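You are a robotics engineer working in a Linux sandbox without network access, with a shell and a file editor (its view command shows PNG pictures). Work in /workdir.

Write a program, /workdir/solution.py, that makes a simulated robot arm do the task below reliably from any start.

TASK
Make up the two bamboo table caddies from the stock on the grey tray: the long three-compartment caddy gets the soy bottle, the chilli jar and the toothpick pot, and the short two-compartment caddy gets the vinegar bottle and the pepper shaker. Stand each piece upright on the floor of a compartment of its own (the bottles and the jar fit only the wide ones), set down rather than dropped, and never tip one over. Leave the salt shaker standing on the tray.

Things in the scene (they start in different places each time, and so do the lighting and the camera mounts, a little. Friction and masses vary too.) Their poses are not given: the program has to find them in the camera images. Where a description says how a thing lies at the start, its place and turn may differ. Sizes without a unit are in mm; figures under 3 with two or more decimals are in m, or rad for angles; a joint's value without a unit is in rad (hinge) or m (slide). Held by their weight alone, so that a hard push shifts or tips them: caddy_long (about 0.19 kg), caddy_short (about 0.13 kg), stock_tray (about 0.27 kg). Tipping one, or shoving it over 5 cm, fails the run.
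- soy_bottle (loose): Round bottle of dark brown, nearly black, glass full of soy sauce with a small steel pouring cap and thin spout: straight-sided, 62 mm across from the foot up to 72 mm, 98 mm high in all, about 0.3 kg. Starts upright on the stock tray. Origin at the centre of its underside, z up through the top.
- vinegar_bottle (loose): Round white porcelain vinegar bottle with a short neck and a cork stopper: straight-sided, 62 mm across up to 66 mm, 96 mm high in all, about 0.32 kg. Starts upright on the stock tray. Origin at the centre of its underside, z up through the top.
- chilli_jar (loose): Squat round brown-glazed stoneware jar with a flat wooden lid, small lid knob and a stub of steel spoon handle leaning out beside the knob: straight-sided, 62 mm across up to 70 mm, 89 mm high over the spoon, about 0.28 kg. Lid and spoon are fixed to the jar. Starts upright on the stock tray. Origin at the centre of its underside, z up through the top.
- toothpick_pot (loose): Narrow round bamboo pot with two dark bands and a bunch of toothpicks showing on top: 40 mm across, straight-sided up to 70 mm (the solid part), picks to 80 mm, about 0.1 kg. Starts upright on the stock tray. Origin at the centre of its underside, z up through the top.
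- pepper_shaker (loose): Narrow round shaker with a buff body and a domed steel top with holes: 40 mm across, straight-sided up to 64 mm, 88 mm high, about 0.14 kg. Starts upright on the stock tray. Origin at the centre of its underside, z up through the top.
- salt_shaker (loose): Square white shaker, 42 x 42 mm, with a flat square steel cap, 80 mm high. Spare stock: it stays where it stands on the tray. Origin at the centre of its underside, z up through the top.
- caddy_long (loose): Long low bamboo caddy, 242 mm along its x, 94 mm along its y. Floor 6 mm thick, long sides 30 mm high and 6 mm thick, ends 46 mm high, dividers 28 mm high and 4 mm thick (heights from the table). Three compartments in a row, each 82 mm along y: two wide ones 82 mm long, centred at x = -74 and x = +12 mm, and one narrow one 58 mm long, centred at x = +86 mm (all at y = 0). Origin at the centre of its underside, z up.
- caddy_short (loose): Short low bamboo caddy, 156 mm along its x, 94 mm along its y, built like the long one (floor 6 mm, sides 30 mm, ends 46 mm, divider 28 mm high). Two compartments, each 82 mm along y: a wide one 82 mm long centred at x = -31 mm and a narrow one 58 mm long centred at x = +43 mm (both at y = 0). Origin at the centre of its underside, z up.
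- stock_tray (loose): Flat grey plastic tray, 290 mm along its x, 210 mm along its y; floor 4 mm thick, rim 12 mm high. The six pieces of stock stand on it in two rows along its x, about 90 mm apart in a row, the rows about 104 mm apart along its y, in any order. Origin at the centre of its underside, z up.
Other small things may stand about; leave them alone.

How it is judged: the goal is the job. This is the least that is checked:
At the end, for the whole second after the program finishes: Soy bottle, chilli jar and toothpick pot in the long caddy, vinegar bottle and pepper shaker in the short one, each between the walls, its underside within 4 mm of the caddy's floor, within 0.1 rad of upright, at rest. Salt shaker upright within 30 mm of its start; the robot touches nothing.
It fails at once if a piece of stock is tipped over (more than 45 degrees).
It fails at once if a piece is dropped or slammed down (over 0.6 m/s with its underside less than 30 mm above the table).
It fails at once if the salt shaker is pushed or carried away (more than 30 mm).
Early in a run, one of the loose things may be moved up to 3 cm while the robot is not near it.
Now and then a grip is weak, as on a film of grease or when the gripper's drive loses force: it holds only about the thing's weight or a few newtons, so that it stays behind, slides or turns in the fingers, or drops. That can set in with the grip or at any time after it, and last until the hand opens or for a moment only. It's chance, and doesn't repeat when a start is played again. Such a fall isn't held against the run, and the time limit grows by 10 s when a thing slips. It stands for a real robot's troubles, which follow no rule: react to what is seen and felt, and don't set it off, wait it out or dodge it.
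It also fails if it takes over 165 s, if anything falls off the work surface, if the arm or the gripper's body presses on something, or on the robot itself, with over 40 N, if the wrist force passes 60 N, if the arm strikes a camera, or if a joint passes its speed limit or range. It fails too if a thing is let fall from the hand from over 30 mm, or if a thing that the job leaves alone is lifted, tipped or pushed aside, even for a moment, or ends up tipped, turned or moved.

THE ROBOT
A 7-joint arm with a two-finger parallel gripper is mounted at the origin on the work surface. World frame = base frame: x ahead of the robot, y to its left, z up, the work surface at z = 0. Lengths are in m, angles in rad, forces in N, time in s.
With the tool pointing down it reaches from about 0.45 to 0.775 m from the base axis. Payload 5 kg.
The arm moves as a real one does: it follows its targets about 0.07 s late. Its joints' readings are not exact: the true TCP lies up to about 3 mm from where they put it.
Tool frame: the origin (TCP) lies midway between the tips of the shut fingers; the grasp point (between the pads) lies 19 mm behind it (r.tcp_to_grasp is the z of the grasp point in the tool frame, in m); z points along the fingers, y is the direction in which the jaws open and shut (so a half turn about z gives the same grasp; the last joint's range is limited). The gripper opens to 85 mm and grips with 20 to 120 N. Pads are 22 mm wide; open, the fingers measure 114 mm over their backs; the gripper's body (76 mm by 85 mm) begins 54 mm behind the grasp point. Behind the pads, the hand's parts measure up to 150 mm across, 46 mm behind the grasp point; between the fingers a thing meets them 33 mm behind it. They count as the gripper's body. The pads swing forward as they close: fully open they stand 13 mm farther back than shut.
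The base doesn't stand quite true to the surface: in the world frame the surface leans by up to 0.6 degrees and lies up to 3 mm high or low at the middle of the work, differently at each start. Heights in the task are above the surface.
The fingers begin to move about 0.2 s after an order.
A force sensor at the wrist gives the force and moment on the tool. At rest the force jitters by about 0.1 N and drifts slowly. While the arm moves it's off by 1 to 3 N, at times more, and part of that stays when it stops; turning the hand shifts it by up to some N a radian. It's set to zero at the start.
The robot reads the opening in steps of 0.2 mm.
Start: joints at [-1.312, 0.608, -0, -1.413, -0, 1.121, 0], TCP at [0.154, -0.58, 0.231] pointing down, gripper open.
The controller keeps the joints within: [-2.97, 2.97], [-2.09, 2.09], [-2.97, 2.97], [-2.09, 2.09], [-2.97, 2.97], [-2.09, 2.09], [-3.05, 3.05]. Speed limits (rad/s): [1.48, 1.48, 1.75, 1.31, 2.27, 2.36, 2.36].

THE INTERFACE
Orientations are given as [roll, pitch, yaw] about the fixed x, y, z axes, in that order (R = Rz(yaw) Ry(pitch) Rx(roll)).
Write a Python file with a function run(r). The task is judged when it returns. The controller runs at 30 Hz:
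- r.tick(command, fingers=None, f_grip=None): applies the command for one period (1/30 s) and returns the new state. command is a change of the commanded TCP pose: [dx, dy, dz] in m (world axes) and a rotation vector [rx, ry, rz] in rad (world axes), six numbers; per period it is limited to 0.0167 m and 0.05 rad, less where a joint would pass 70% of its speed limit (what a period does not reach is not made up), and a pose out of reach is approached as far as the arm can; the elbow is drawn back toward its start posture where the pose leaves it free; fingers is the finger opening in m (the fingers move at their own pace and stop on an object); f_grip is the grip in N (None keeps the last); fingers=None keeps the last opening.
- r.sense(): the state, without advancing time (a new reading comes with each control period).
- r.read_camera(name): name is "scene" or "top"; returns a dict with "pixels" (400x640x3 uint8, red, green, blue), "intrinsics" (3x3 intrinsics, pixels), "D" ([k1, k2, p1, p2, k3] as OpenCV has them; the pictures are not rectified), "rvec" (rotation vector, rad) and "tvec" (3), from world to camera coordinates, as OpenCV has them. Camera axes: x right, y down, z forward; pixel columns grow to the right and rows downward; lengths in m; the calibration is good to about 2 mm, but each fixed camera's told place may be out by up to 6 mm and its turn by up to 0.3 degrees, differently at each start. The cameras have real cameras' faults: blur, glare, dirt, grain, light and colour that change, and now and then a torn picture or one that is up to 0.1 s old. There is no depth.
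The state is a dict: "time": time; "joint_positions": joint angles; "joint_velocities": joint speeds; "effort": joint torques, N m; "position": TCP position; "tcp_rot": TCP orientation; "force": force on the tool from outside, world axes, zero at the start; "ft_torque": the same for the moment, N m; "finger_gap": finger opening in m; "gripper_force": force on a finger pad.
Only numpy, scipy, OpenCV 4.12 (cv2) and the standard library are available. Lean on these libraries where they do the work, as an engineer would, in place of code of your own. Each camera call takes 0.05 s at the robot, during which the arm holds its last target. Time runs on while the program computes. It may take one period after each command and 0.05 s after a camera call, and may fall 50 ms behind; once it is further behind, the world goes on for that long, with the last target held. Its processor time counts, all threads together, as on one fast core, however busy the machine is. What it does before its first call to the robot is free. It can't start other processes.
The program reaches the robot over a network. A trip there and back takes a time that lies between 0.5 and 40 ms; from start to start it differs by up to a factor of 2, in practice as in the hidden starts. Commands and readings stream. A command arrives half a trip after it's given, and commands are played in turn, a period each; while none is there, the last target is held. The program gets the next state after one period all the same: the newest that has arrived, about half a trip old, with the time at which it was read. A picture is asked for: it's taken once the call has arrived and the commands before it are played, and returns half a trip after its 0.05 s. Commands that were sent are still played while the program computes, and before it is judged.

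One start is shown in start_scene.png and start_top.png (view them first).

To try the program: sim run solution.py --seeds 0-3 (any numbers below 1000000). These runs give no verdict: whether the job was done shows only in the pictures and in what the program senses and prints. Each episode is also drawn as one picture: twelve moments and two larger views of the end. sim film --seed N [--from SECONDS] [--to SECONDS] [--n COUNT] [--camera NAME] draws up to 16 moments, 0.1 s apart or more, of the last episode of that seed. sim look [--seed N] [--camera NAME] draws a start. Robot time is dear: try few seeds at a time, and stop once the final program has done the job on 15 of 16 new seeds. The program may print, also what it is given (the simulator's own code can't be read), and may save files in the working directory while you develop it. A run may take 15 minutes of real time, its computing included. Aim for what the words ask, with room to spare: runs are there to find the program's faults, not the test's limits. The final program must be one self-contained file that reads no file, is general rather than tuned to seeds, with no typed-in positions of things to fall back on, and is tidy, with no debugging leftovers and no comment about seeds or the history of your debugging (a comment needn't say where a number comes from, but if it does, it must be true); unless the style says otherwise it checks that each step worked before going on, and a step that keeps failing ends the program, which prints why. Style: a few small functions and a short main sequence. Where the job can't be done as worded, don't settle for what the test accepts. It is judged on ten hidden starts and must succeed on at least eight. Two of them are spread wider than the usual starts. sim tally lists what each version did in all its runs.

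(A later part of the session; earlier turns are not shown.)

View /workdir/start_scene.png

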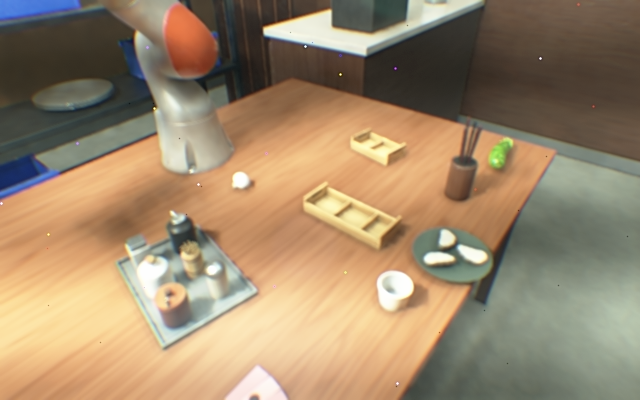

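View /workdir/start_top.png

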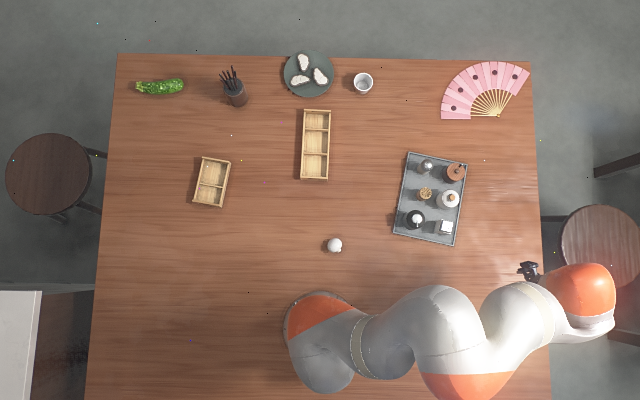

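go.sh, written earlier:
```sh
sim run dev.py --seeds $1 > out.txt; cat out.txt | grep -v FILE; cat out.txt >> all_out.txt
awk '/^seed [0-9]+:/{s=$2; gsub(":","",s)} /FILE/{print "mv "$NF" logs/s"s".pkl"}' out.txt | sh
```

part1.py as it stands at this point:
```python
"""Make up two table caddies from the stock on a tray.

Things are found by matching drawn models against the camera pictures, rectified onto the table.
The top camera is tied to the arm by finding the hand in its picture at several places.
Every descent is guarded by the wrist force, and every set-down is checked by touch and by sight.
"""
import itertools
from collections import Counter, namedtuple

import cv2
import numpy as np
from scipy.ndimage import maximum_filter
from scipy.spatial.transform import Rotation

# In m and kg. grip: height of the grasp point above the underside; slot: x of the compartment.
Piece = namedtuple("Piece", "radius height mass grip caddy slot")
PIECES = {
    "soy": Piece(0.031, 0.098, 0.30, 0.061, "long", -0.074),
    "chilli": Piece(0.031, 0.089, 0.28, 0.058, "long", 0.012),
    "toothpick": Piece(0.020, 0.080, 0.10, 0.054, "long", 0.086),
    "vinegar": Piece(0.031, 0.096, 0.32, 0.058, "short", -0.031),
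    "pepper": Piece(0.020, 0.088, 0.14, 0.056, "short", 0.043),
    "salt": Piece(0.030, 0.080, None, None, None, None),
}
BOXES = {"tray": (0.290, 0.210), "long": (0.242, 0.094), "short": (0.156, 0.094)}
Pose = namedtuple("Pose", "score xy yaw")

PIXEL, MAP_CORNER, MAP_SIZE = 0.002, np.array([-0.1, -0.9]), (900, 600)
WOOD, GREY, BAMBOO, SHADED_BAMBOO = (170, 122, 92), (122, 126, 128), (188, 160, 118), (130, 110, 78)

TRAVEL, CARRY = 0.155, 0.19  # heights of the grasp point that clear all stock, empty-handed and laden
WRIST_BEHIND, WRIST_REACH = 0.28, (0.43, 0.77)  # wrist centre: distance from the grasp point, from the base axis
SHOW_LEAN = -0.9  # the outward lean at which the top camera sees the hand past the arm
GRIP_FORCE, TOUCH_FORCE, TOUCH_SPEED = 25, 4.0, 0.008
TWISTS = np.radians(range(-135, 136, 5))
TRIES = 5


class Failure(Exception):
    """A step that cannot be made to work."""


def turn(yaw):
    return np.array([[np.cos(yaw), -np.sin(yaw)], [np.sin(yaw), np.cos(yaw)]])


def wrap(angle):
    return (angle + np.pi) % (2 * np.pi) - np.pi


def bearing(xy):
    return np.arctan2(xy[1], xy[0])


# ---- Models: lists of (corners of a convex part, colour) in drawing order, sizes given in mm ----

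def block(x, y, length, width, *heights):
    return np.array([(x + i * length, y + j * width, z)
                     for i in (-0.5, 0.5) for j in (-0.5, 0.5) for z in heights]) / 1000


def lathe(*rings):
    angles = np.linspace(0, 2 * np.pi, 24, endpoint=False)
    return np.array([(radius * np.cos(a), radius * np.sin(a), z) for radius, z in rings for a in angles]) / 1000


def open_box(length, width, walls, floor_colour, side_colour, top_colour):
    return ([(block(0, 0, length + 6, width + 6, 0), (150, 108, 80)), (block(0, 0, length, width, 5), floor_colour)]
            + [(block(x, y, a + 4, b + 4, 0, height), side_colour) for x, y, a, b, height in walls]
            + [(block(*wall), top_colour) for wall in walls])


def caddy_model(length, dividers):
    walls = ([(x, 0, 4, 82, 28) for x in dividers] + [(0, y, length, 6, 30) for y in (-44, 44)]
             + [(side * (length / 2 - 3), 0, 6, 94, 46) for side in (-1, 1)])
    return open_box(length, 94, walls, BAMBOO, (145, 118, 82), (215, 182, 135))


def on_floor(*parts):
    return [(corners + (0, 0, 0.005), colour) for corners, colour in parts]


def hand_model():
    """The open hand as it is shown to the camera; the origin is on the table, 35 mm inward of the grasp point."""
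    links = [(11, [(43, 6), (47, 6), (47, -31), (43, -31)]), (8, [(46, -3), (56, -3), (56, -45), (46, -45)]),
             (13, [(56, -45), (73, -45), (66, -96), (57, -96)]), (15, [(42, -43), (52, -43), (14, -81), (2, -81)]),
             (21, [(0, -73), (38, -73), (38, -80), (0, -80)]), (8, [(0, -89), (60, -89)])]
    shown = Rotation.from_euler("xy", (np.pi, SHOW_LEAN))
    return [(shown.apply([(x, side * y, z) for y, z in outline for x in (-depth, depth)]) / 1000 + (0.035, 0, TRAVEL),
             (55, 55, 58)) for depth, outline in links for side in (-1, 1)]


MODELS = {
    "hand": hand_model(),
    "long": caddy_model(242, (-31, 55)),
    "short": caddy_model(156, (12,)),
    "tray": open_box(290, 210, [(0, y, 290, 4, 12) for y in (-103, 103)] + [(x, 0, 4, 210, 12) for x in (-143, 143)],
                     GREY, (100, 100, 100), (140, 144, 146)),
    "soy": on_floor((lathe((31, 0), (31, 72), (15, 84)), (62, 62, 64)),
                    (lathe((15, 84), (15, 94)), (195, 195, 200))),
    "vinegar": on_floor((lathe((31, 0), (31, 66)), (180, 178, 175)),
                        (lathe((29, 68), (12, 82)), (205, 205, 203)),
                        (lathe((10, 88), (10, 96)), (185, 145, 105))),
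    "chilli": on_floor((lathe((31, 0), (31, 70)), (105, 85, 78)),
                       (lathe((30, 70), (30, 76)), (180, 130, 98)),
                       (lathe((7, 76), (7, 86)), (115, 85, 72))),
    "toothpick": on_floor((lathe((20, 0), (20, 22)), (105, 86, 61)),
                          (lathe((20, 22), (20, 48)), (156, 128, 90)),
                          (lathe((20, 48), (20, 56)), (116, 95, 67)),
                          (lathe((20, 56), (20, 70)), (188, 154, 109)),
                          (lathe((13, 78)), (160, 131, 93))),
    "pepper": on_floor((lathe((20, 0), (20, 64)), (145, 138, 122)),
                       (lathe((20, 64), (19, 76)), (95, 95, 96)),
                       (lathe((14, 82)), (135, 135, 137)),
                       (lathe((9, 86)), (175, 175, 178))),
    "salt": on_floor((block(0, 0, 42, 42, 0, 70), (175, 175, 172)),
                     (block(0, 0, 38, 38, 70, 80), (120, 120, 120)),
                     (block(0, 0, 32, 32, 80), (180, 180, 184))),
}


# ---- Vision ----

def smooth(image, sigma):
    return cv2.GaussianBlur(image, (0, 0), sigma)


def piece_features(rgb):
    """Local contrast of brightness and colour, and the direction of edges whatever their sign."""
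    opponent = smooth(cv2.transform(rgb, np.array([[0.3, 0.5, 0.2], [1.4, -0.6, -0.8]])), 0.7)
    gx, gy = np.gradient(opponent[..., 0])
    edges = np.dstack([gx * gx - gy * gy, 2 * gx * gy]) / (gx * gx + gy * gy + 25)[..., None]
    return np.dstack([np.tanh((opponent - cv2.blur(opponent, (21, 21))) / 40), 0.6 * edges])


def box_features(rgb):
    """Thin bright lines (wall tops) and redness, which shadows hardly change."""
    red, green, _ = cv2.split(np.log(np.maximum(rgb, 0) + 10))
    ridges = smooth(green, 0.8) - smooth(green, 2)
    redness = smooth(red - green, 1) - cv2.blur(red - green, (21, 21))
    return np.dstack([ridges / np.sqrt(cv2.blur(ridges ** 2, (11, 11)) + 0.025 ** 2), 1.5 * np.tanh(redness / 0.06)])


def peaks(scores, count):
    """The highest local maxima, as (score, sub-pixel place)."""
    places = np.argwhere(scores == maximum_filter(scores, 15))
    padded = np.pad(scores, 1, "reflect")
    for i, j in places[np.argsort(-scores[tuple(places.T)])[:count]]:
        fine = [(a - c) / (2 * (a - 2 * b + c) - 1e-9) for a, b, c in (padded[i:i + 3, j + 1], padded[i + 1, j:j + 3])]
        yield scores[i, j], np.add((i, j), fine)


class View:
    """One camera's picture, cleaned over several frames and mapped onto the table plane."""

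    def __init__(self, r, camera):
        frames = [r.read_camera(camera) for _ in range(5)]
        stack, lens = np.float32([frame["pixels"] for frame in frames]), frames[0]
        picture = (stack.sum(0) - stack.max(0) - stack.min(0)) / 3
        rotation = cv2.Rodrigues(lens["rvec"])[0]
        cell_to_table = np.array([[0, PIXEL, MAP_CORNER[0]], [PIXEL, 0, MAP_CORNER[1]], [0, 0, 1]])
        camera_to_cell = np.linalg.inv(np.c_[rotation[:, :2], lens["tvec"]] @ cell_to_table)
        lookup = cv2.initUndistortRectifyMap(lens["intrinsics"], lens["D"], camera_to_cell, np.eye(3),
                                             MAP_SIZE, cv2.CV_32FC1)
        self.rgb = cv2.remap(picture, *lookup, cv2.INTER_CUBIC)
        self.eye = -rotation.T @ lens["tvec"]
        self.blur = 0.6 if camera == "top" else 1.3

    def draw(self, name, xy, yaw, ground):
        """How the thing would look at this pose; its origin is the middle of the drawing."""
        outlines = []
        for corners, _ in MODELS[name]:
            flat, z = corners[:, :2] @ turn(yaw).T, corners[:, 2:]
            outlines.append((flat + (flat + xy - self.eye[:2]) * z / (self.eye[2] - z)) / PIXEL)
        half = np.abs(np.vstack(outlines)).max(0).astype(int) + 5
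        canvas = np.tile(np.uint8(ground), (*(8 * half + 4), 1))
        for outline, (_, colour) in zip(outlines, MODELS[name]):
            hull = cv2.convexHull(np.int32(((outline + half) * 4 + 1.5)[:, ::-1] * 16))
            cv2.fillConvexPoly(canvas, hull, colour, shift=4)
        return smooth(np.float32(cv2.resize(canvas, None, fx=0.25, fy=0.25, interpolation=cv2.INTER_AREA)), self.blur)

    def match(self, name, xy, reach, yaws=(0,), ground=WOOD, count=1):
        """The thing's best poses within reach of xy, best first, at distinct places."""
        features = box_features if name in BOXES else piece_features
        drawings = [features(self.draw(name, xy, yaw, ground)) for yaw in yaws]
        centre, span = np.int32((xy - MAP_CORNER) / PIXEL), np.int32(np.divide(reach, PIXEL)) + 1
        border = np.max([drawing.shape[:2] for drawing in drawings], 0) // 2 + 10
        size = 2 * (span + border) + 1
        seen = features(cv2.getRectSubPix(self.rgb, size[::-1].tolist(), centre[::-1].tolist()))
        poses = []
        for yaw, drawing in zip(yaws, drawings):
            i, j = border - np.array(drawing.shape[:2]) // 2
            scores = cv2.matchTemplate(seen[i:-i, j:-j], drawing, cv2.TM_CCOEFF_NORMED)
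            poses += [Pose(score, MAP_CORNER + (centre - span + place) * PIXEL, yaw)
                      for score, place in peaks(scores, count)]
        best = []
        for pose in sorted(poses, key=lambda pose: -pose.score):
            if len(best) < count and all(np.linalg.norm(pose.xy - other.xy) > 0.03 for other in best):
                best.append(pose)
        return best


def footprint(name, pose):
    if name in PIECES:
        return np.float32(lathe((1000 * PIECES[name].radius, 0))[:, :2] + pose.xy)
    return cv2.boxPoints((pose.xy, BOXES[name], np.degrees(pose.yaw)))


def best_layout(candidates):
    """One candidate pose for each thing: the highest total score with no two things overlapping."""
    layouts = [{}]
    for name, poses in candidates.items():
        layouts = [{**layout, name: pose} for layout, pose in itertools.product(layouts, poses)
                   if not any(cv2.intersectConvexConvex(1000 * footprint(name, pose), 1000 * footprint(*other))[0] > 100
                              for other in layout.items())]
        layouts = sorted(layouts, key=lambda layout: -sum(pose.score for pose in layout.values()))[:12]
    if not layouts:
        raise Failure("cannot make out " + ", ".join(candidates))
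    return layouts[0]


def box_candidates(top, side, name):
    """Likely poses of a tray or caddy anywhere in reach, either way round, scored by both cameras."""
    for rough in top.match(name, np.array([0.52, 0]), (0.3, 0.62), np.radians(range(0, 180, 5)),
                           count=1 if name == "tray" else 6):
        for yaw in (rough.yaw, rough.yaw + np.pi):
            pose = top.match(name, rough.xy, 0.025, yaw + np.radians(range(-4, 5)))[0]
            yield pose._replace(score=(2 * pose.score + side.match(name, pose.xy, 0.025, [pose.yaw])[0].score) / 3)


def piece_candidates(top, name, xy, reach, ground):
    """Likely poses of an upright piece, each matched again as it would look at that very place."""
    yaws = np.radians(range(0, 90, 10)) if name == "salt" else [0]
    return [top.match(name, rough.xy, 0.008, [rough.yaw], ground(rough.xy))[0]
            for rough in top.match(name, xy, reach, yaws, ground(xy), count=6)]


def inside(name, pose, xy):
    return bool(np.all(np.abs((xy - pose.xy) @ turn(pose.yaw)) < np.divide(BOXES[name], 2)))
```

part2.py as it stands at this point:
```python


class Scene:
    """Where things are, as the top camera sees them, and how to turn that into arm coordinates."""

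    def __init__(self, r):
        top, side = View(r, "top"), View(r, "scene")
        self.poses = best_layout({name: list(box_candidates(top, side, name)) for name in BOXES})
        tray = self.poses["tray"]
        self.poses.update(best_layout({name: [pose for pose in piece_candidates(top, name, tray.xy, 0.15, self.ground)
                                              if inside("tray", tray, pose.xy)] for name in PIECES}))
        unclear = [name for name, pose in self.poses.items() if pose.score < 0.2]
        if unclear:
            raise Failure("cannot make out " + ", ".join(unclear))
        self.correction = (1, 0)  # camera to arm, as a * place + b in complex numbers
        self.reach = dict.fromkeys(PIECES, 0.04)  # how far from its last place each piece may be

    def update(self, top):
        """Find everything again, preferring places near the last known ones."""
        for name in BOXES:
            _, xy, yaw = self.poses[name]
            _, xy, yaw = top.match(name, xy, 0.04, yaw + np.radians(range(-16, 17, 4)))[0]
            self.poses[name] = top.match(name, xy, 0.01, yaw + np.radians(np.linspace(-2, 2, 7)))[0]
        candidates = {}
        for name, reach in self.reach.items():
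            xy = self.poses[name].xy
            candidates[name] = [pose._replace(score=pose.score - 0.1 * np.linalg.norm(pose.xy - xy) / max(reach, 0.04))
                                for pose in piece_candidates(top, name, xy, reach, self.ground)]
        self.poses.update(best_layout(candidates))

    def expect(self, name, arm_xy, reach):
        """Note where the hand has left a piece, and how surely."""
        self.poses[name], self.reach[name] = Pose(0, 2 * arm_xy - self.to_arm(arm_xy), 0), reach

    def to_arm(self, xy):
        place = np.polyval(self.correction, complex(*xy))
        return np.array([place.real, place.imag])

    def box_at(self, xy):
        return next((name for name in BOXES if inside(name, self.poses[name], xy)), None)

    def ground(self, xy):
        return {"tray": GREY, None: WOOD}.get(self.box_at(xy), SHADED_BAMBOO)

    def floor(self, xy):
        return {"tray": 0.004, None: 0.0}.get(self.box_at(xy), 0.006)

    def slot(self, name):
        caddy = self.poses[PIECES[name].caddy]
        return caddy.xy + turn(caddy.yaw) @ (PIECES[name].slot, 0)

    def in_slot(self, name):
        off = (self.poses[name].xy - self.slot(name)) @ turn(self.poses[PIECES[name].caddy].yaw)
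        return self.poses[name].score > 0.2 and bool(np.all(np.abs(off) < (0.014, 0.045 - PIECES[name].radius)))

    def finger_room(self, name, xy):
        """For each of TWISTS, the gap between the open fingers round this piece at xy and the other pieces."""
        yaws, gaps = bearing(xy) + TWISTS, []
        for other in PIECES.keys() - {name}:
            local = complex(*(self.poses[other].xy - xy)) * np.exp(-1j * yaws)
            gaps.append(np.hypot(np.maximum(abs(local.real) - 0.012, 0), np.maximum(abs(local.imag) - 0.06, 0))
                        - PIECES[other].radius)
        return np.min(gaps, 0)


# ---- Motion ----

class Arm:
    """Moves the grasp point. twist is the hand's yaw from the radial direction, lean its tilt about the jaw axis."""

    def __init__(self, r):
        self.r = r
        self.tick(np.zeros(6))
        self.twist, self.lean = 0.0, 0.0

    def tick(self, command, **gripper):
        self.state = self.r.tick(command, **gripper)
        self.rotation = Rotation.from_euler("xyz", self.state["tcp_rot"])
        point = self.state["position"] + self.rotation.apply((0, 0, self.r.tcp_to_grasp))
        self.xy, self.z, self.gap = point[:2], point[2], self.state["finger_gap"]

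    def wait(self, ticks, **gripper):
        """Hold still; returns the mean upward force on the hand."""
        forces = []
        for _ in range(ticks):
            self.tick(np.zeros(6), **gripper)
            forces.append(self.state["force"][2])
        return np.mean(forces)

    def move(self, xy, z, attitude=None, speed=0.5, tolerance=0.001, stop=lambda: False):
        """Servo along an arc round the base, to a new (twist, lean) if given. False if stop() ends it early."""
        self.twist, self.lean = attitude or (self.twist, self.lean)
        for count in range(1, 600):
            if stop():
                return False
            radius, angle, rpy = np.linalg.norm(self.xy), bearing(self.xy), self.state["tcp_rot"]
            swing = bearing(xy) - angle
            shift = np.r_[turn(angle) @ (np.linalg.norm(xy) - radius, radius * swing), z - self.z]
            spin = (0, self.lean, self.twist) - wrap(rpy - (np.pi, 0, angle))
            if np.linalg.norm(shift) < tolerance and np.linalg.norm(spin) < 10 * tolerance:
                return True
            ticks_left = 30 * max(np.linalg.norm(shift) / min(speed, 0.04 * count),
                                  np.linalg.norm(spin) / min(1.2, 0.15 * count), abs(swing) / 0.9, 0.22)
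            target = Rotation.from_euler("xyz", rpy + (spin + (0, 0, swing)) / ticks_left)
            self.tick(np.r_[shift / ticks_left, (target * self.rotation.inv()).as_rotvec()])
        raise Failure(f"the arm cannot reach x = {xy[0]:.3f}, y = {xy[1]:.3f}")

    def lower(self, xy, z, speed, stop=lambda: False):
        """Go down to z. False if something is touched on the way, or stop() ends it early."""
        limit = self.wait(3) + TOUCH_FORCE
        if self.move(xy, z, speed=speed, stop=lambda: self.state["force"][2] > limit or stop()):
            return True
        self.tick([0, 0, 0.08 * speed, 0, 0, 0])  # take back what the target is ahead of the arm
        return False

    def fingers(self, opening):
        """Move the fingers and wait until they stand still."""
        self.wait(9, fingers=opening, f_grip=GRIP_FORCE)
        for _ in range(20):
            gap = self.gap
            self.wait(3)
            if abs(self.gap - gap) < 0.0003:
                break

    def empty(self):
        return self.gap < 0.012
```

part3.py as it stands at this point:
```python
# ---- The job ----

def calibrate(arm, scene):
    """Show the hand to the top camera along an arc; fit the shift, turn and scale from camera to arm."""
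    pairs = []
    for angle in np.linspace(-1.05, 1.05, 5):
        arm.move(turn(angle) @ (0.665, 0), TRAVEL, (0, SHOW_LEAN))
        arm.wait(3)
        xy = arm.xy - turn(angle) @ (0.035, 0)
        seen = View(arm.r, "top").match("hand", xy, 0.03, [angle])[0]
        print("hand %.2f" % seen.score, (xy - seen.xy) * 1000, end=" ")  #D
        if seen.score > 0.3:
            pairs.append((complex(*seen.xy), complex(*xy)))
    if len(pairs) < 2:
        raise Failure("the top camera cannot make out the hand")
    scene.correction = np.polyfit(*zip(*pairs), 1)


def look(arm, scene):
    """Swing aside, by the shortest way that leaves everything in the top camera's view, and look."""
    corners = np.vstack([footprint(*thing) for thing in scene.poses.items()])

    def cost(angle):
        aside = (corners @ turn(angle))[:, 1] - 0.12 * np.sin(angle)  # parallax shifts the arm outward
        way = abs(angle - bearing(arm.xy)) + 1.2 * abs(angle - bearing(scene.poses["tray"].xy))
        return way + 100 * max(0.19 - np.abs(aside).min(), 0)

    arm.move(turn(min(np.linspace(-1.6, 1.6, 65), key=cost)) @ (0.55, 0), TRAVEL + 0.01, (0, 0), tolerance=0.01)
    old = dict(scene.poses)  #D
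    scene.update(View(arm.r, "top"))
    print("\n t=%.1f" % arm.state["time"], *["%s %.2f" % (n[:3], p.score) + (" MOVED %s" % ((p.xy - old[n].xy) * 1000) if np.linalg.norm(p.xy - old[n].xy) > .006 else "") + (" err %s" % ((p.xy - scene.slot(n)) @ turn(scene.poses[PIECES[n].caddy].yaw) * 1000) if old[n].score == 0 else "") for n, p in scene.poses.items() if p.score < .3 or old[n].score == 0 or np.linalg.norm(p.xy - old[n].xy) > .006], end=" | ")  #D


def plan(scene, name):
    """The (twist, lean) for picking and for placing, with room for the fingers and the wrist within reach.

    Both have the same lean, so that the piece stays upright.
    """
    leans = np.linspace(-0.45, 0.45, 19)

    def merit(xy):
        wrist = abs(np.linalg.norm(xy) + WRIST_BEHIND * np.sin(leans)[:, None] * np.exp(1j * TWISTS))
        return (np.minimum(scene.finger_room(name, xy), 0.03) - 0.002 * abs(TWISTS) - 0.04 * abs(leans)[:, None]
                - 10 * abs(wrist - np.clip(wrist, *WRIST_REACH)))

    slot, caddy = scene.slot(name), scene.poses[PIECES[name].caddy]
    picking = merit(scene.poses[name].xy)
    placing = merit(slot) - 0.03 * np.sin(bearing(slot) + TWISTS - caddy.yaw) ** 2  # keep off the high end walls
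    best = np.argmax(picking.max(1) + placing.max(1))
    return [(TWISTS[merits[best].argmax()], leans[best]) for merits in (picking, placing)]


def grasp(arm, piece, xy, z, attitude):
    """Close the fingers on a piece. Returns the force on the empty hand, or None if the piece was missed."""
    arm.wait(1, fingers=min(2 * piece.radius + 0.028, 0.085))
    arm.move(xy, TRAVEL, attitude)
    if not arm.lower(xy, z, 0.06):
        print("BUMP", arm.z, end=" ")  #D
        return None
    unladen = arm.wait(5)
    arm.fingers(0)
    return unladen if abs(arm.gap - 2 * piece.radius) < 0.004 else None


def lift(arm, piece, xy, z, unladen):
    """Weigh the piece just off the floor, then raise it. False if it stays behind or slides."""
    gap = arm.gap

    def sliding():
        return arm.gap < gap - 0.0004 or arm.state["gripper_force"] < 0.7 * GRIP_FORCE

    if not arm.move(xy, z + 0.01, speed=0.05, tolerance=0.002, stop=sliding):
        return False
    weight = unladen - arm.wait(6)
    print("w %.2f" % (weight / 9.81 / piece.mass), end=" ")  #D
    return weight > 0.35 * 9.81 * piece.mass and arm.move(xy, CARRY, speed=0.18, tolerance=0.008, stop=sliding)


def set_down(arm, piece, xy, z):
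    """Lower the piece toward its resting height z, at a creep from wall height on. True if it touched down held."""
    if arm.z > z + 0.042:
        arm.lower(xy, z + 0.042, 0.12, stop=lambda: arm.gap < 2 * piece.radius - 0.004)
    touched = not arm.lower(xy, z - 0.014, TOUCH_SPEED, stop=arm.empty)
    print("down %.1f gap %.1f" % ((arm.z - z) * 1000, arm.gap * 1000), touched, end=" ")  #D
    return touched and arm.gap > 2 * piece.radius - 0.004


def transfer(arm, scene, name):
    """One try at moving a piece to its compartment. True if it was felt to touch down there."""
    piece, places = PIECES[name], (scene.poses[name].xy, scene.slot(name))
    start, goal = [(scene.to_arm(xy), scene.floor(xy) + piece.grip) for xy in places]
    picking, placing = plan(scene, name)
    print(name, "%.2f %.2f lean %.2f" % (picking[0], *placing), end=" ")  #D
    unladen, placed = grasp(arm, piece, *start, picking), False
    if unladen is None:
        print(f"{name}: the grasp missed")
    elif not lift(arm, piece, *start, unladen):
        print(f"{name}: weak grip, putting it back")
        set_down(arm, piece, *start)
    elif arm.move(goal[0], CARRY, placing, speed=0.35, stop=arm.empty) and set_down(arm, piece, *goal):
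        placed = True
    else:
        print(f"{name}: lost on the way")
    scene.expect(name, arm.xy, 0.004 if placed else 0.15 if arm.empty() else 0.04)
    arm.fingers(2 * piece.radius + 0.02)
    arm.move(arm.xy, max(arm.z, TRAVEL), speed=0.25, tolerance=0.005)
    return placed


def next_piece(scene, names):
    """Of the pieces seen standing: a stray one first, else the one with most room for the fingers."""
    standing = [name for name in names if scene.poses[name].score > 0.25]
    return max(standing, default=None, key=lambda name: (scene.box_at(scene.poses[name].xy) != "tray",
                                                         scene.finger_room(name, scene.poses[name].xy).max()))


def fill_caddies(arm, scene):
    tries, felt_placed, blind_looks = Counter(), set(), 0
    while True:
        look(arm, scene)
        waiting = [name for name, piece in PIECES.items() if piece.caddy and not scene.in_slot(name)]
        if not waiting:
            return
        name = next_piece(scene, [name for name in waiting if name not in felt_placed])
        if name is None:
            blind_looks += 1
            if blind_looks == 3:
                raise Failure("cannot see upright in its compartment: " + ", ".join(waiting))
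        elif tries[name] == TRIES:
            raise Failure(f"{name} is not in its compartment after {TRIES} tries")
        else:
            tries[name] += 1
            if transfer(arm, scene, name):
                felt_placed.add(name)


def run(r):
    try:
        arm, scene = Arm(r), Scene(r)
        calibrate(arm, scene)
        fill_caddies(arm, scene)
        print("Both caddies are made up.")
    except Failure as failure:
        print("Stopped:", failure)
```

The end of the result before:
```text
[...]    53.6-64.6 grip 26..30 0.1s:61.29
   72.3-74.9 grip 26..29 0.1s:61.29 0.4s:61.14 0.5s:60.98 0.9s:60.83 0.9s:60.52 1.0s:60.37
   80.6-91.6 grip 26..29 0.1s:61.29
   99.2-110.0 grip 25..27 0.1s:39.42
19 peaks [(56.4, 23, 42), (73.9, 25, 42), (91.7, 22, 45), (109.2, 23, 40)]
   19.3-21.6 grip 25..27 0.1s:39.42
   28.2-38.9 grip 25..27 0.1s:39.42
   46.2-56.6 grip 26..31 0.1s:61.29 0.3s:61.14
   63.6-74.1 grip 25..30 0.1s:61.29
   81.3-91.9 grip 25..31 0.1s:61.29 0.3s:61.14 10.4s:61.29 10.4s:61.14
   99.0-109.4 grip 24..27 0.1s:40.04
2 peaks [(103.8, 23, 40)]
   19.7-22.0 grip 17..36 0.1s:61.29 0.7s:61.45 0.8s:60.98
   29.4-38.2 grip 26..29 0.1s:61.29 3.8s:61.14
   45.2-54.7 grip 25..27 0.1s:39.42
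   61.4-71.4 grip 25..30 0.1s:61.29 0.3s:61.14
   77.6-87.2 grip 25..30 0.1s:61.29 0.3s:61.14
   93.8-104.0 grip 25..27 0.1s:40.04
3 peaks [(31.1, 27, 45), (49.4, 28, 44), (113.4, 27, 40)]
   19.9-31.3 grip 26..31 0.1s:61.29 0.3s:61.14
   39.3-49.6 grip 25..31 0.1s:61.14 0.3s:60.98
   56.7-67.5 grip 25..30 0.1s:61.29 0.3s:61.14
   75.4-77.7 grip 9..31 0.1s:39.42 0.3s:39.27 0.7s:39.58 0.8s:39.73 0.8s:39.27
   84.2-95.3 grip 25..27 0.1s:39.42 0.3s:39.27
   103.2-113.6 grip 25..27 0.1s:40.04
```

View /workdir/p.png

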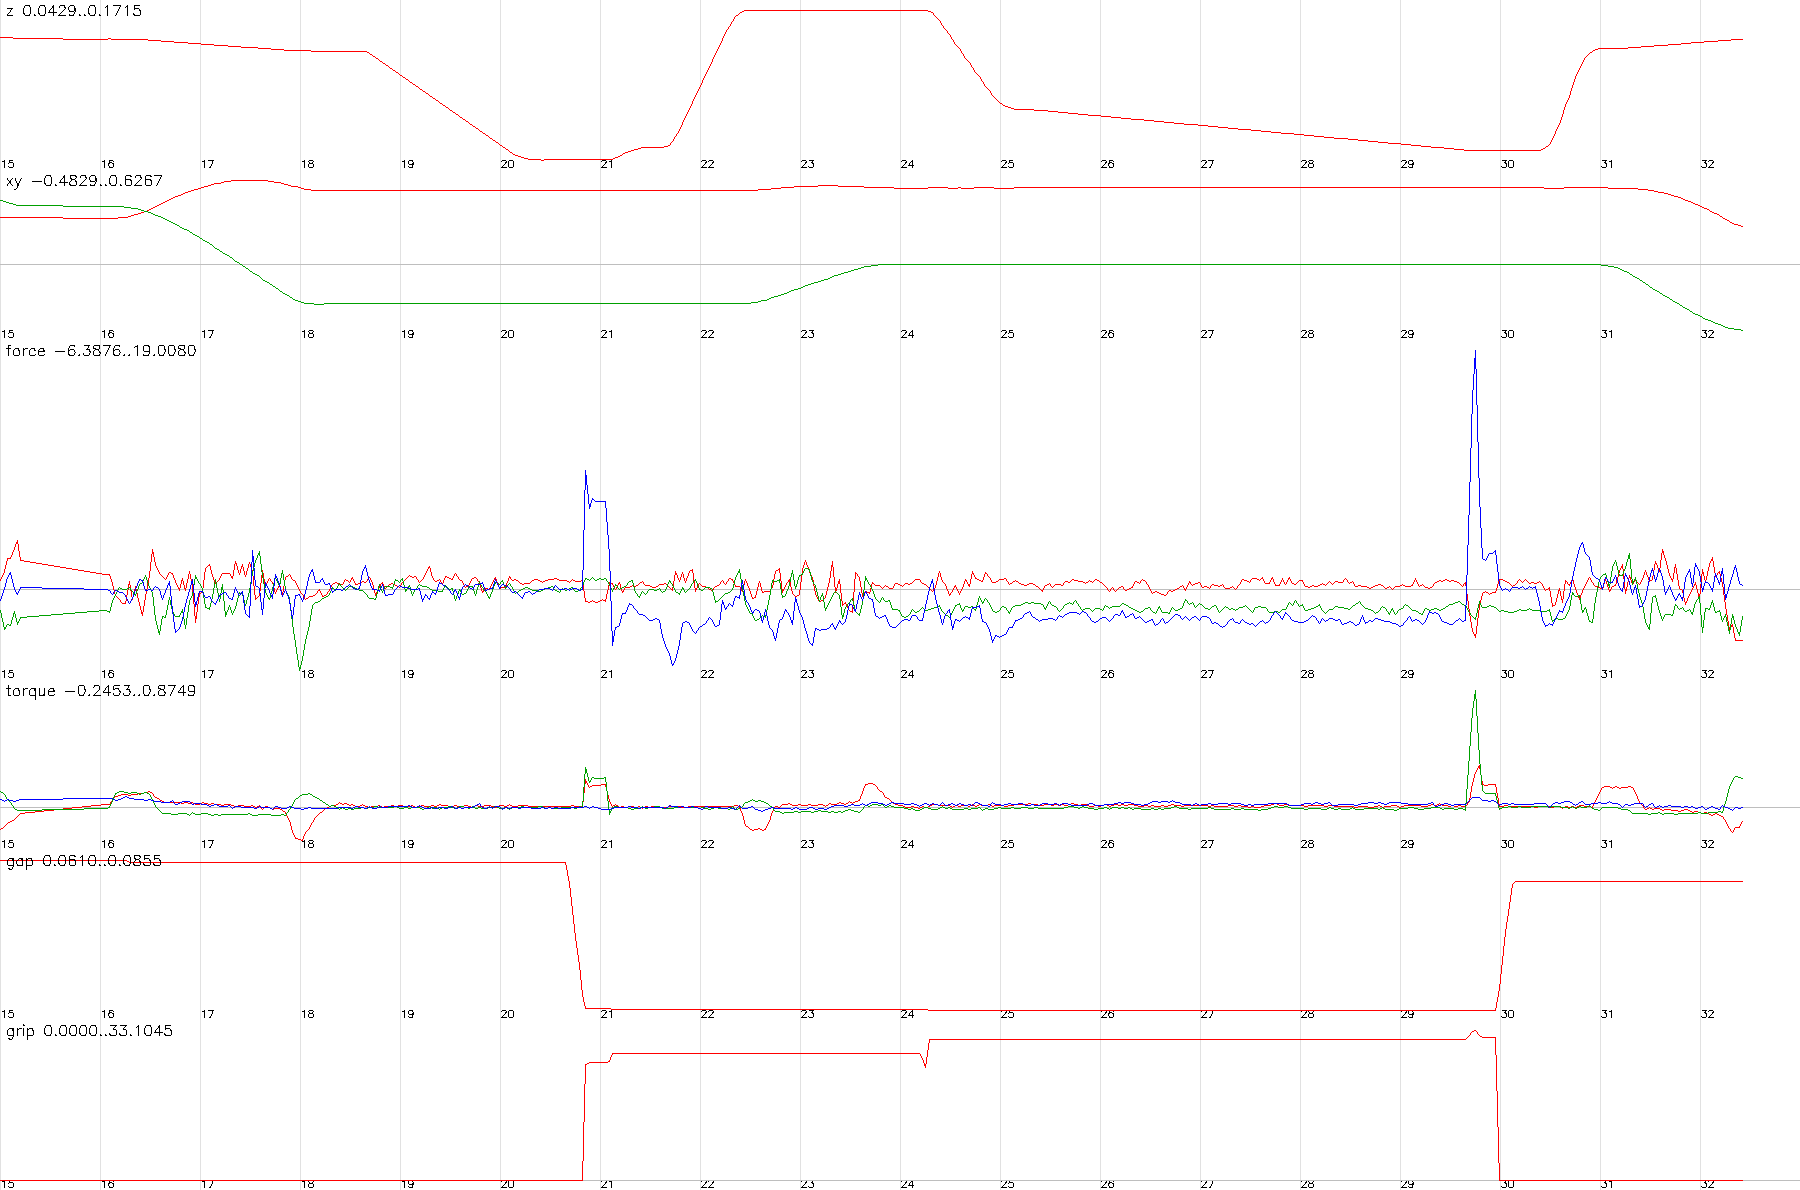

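```bash
cd /workdir; python3 - <<'E'
s=open('part1.py').read()
s=s.replace("GRIP_FORCE, TOUCH_FORCE, TOUCH_SPEED = 25, 4.0, 0.008","GRIP_FORCE = 25")
open('part1.py','w').write(s)
s=open('part2.py').read()
s=s.replace("def lower(self, xy, z, speed, stop","def lower(self, xy, z, speed, force, stop").replace("+ TOUCH_FORCE","+ force").replace("False if something is touched on the way, or stop() ends it early.","False if the upward force rises by `force` on the way, or stop() ends it early.")
open('part2.py','w').write(s)
s=open('part3.py').read()
s=s.replace("arm.lower(xy, z, 0.06)","arm.lower(xy, z, speed=0.06, force=5)")
s=s.replace("    weight = unladen - arm.wait(6)","    arm.wait(3)\n    weight = unladen - arm.wait(6)").replace("0.35 * 9.81","0.3 * 9.81")
a=s.index("def set_down");b=s.index("def next_piece")
s=s[:a]+'''def carry(arm, xy, attitude):
    """Take the held piece over to xy. False if it falls on the way."""
    return (arm.move(arm.xy, CARRY, speed=0.18, tolerance=0.01, stop=arm.empty)
            and arm.move(xy, CARRY, attitude, speed=0.35, stop=arm.empty))


def set_down(arm, piece, xy, z):
    """Lower the piece toward its resting height z, at a creep from wall height on. True if it touched down held."""
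    def slid_off():
        return arm.gap < 2 * piece.radius - 0.004

    firm = 9.81 * piece.mass + 3  # more than a slip can take off the hand
    if arm.z > z + 0.042:
        arm.lower(xy, z + 0.042, 0.12, firm + 3, stop=slid_off)
    free = arm.z < z + 0.008 or arm.lower(xy, z + 0.007, 0.008, firm, stop=arm.empty)
    free = free and arm.lower(xy, z - 0.014, 0.005, firm, stop=arm.empty)
    print("down %.1f gap %.1f" % ((arm.z - z) * 1000, arm.gap * 1000), "FREE" * free, end=" ")  #D
    return not free and not slid_off()


def transfer(arm, scene, name):
    """One try at moving a piece to its compartment. True if it was felt to touch down on the floor there."""
    piece, places = PIECES[name], (scene.poses[name].xy, scene.slot(name))
    (start, start_z), (goal, goal_z) = [(scene.to_arm(xy), scene.floor(xy) + piece.grip) for xy in places]
    picking, placing = plan(scene, name)
    print(name, "%.2f %.2f lean %.2f" % (picking[0], *placing), end=" ")  #D
    unladen = grasp(arm, piece, start, start_z, picking)
    gap, trouble = arm.gap, None
    if unladen is None:
        trouble = "the grasp missed"
    elif not lift(arm, piece, start, start_z, unladen):
        trouble = "weak grip, put back"
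        set_down(arm, piece, start, start_z)
    elif not (carry(arm, goal, placing) and set_down(arm, piece, goal, goal_z)):
        trouble = "not felt to touch down"
    elif arm.z > goal_z + 0.017 and arm.gap > gap - 0.0002:  # too high, and not by sliding in the fingers
        trouble = "met a wall, taken back"
        if carry(arm, start, picking):
            set_down(arm, piece, start, start_z)
    if trouble:
        print(f"{name}: {trouble}")
    scene.expect(name, arm.xy, 0.15 if arm.empty() else 0.04 if trouble else 0.004)
    arm.fingers(2 * piece.radius + 0.02)
    arm.move(arm.xy, max(arm.z, TRAVEL), speed=0.25, tolerance=0.005)
    return trouble is None


'''+s[b:]
open('part3.py','w').write(s)
open('inject.py','w').write('''

_transfer, _seen = transfer, []
def transfer(arm, scene, name):
    first = name not in _seen; _seen.append(name)
    if first and name == "vinegar":      # aim at the divider
        slot = scene.slot; scene.slot = lambda n: slot(n) + turn(scene.poses["short"].yaw) @ (0.018, 0)
        ok = _transfer(arm, scene, name); del scene.slot; return ok
    if first and name == STRAY(scene):  # leave it on the bare table and forget where
        spots = [turn(a) @ (rr, 0) for a in np.linspace(-.8, .8, 33) for rr in (.5, .6, .68)]
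        spot = max(spots, key=lambda p: min(-cv2.pointPolygonTest(footprint(b, scene.poses[b]), tuple(p), True) for b in BOXES))
        scene.slot = lambda n: spot
        _transfer(arm, scene, name); del scene.slot
        scene.expect(name, arm.xy + (0.03, 0.06), 0.15); print("stray at", spot * 1000); return False
    return _transfer(arm, scene, name)
STRAY = lambda scene: "toothpick" if scene.poses["tray"].xy[1] > 0 else "chilli"
''')
E
sh build.sh; cat part1.py part2.py part3.py inject.py wrap.py > dev.py; sh go.sh 12,15 | grep -v "^ *$"
```

```text
seed 12: ran (151.84 s, 6.66 s of it while the program computed)
  peaks (forces smoothed over 0.04 s; joint_speed as a share of its limit): {'wrist_N': 12.83, 'joint_speed': 0.7}
  printed:
    hand 0.52 [-0.2 -9.3] hand 0.56 [ 0.7 -7.7] hand 0.55 [ 0.8 -6.4] hand 0.33 [-0.2 -5.6] hand 0.60 [ 0.1 -4.8] 
     t=15.7 lon 0.59 MOVED [20.1  8.8] | vinegar 0.00 0.70 lean 0.00 w 1.04 down 24.8 gap 61.1  down -0.4 gap 61.1  vinegar: met a wall, taken back
     t=40.5 vin 0.61 err [-112.4 -709.6] | vinegar 0.00 0.70 lean 0.00 w 1.06 down 3.4 gap 61.1  
     t=59.3 vin 0.45 err [0.1 3.5] | chilli 0.52 -0.17 lean 0.00 w 1.08 down 2.9 gap 61.1  
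     t=76.4 chi 0.45 err [ 3.3 -2.1] | soy 0.00 -0.17 lean 0.00 w 1.03 down 1.6 gap 61.1  
     t=93.2 soy 0.42 err [ 1.2 -4. ] | pepper 0.00 0.79 lean 0.00 w 0.93 down 2.1 gap 40.0  
     t=110.7 pep 0.34 err [-0.7  4.3] | toothpick 0.52 0.61 lean 0.00 w 1.05 down 2.8 gap 39.4  stray at [ 473.8 -487.8]
     t=129.8 too 0.18 MOVED [-28.1 -60.9] err [-137.8 -515.1] | 
     t=130.9 too 0.28 | toothpick 0.00 -0.09 lean 0.00 w 1.27 down -1.6 gap 39.4  
     t=149.7 too 0.27 err [ 3.1 -2.2] | Both caddies are made up.
seed 15: ran (148.07 s, 6.48 s of it while the program computed)
  peaks (forces smoothed over 0.04 s; joint_speed as a share of its limit): {'wrist_N': 14.61, 'joint_speed': 0.7}
  printed:
    hand 0.55 [ 0.2 -6.9] hand 0.48 [ 1.6 -7.4] hand 0.59 [ 3.5 -7.1] hand 0.45 [ 5.  -6.4] hand 0.61 [ 5.6 -5.1] 
     t=15.2 lon 0.66 MOVED [-12.  -23.6] | vinegar -0.17 1.48 lean 0.00 w 1.07 down 24.6 gap 61.0  down 0.0 gap 61.0  vinegar: met a wall, taken back
     t=39.8 vin 0.56 err [385.7 -99.5] | chilli -1.48 0.44 lean 0.00 w 0.88 down -1.0 gap 61.1  stray at [ 473.8 -487.8]
     t=57.3 chi 0.49 MOVED [-34.3 -56.2] err [ 157.2 -815.5] | chilli 0.00 -0.79 lean 0.00 w 0.76 down 6.4 gap 61.1  
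     t=74.5 chi 0.45 MOVED [ 4.5 -4.9] err [ 5.7 -3.4] | soy 0.09 -0.96 lean 0.00 w 0.95 down 4.5 gap 61.1  
     t=92.1 soy 0.46 err [ 3.6 -3.7] | vinegar -0.17 1.40 lean 0.00 w 1.00 down 3.6 gap 61.0  
     t=110.7 vin 0.49 err [ 1.9 -0.7] | toothpick -0.09 -0.70 lean 0.00 w 0.89 down 4.6 gap 39.3  
     t=127.5 too 0.29 err [ 2.2 -2.3] | pepper 0.26 -1.57 lean 0.00 w 0.93 down 2.0 gap 39.9  
     t=146.0 too 0.29 pep 0.39 MOVED [ 1.7 -6.5] err [6.8 1. ] | Both caddies are made up.
seed 12 drawn, picture: /workdir/pics/film_48_12.png
seed 15 drawn, picture: /workdir/pics/film_48_15.png
2 run
```

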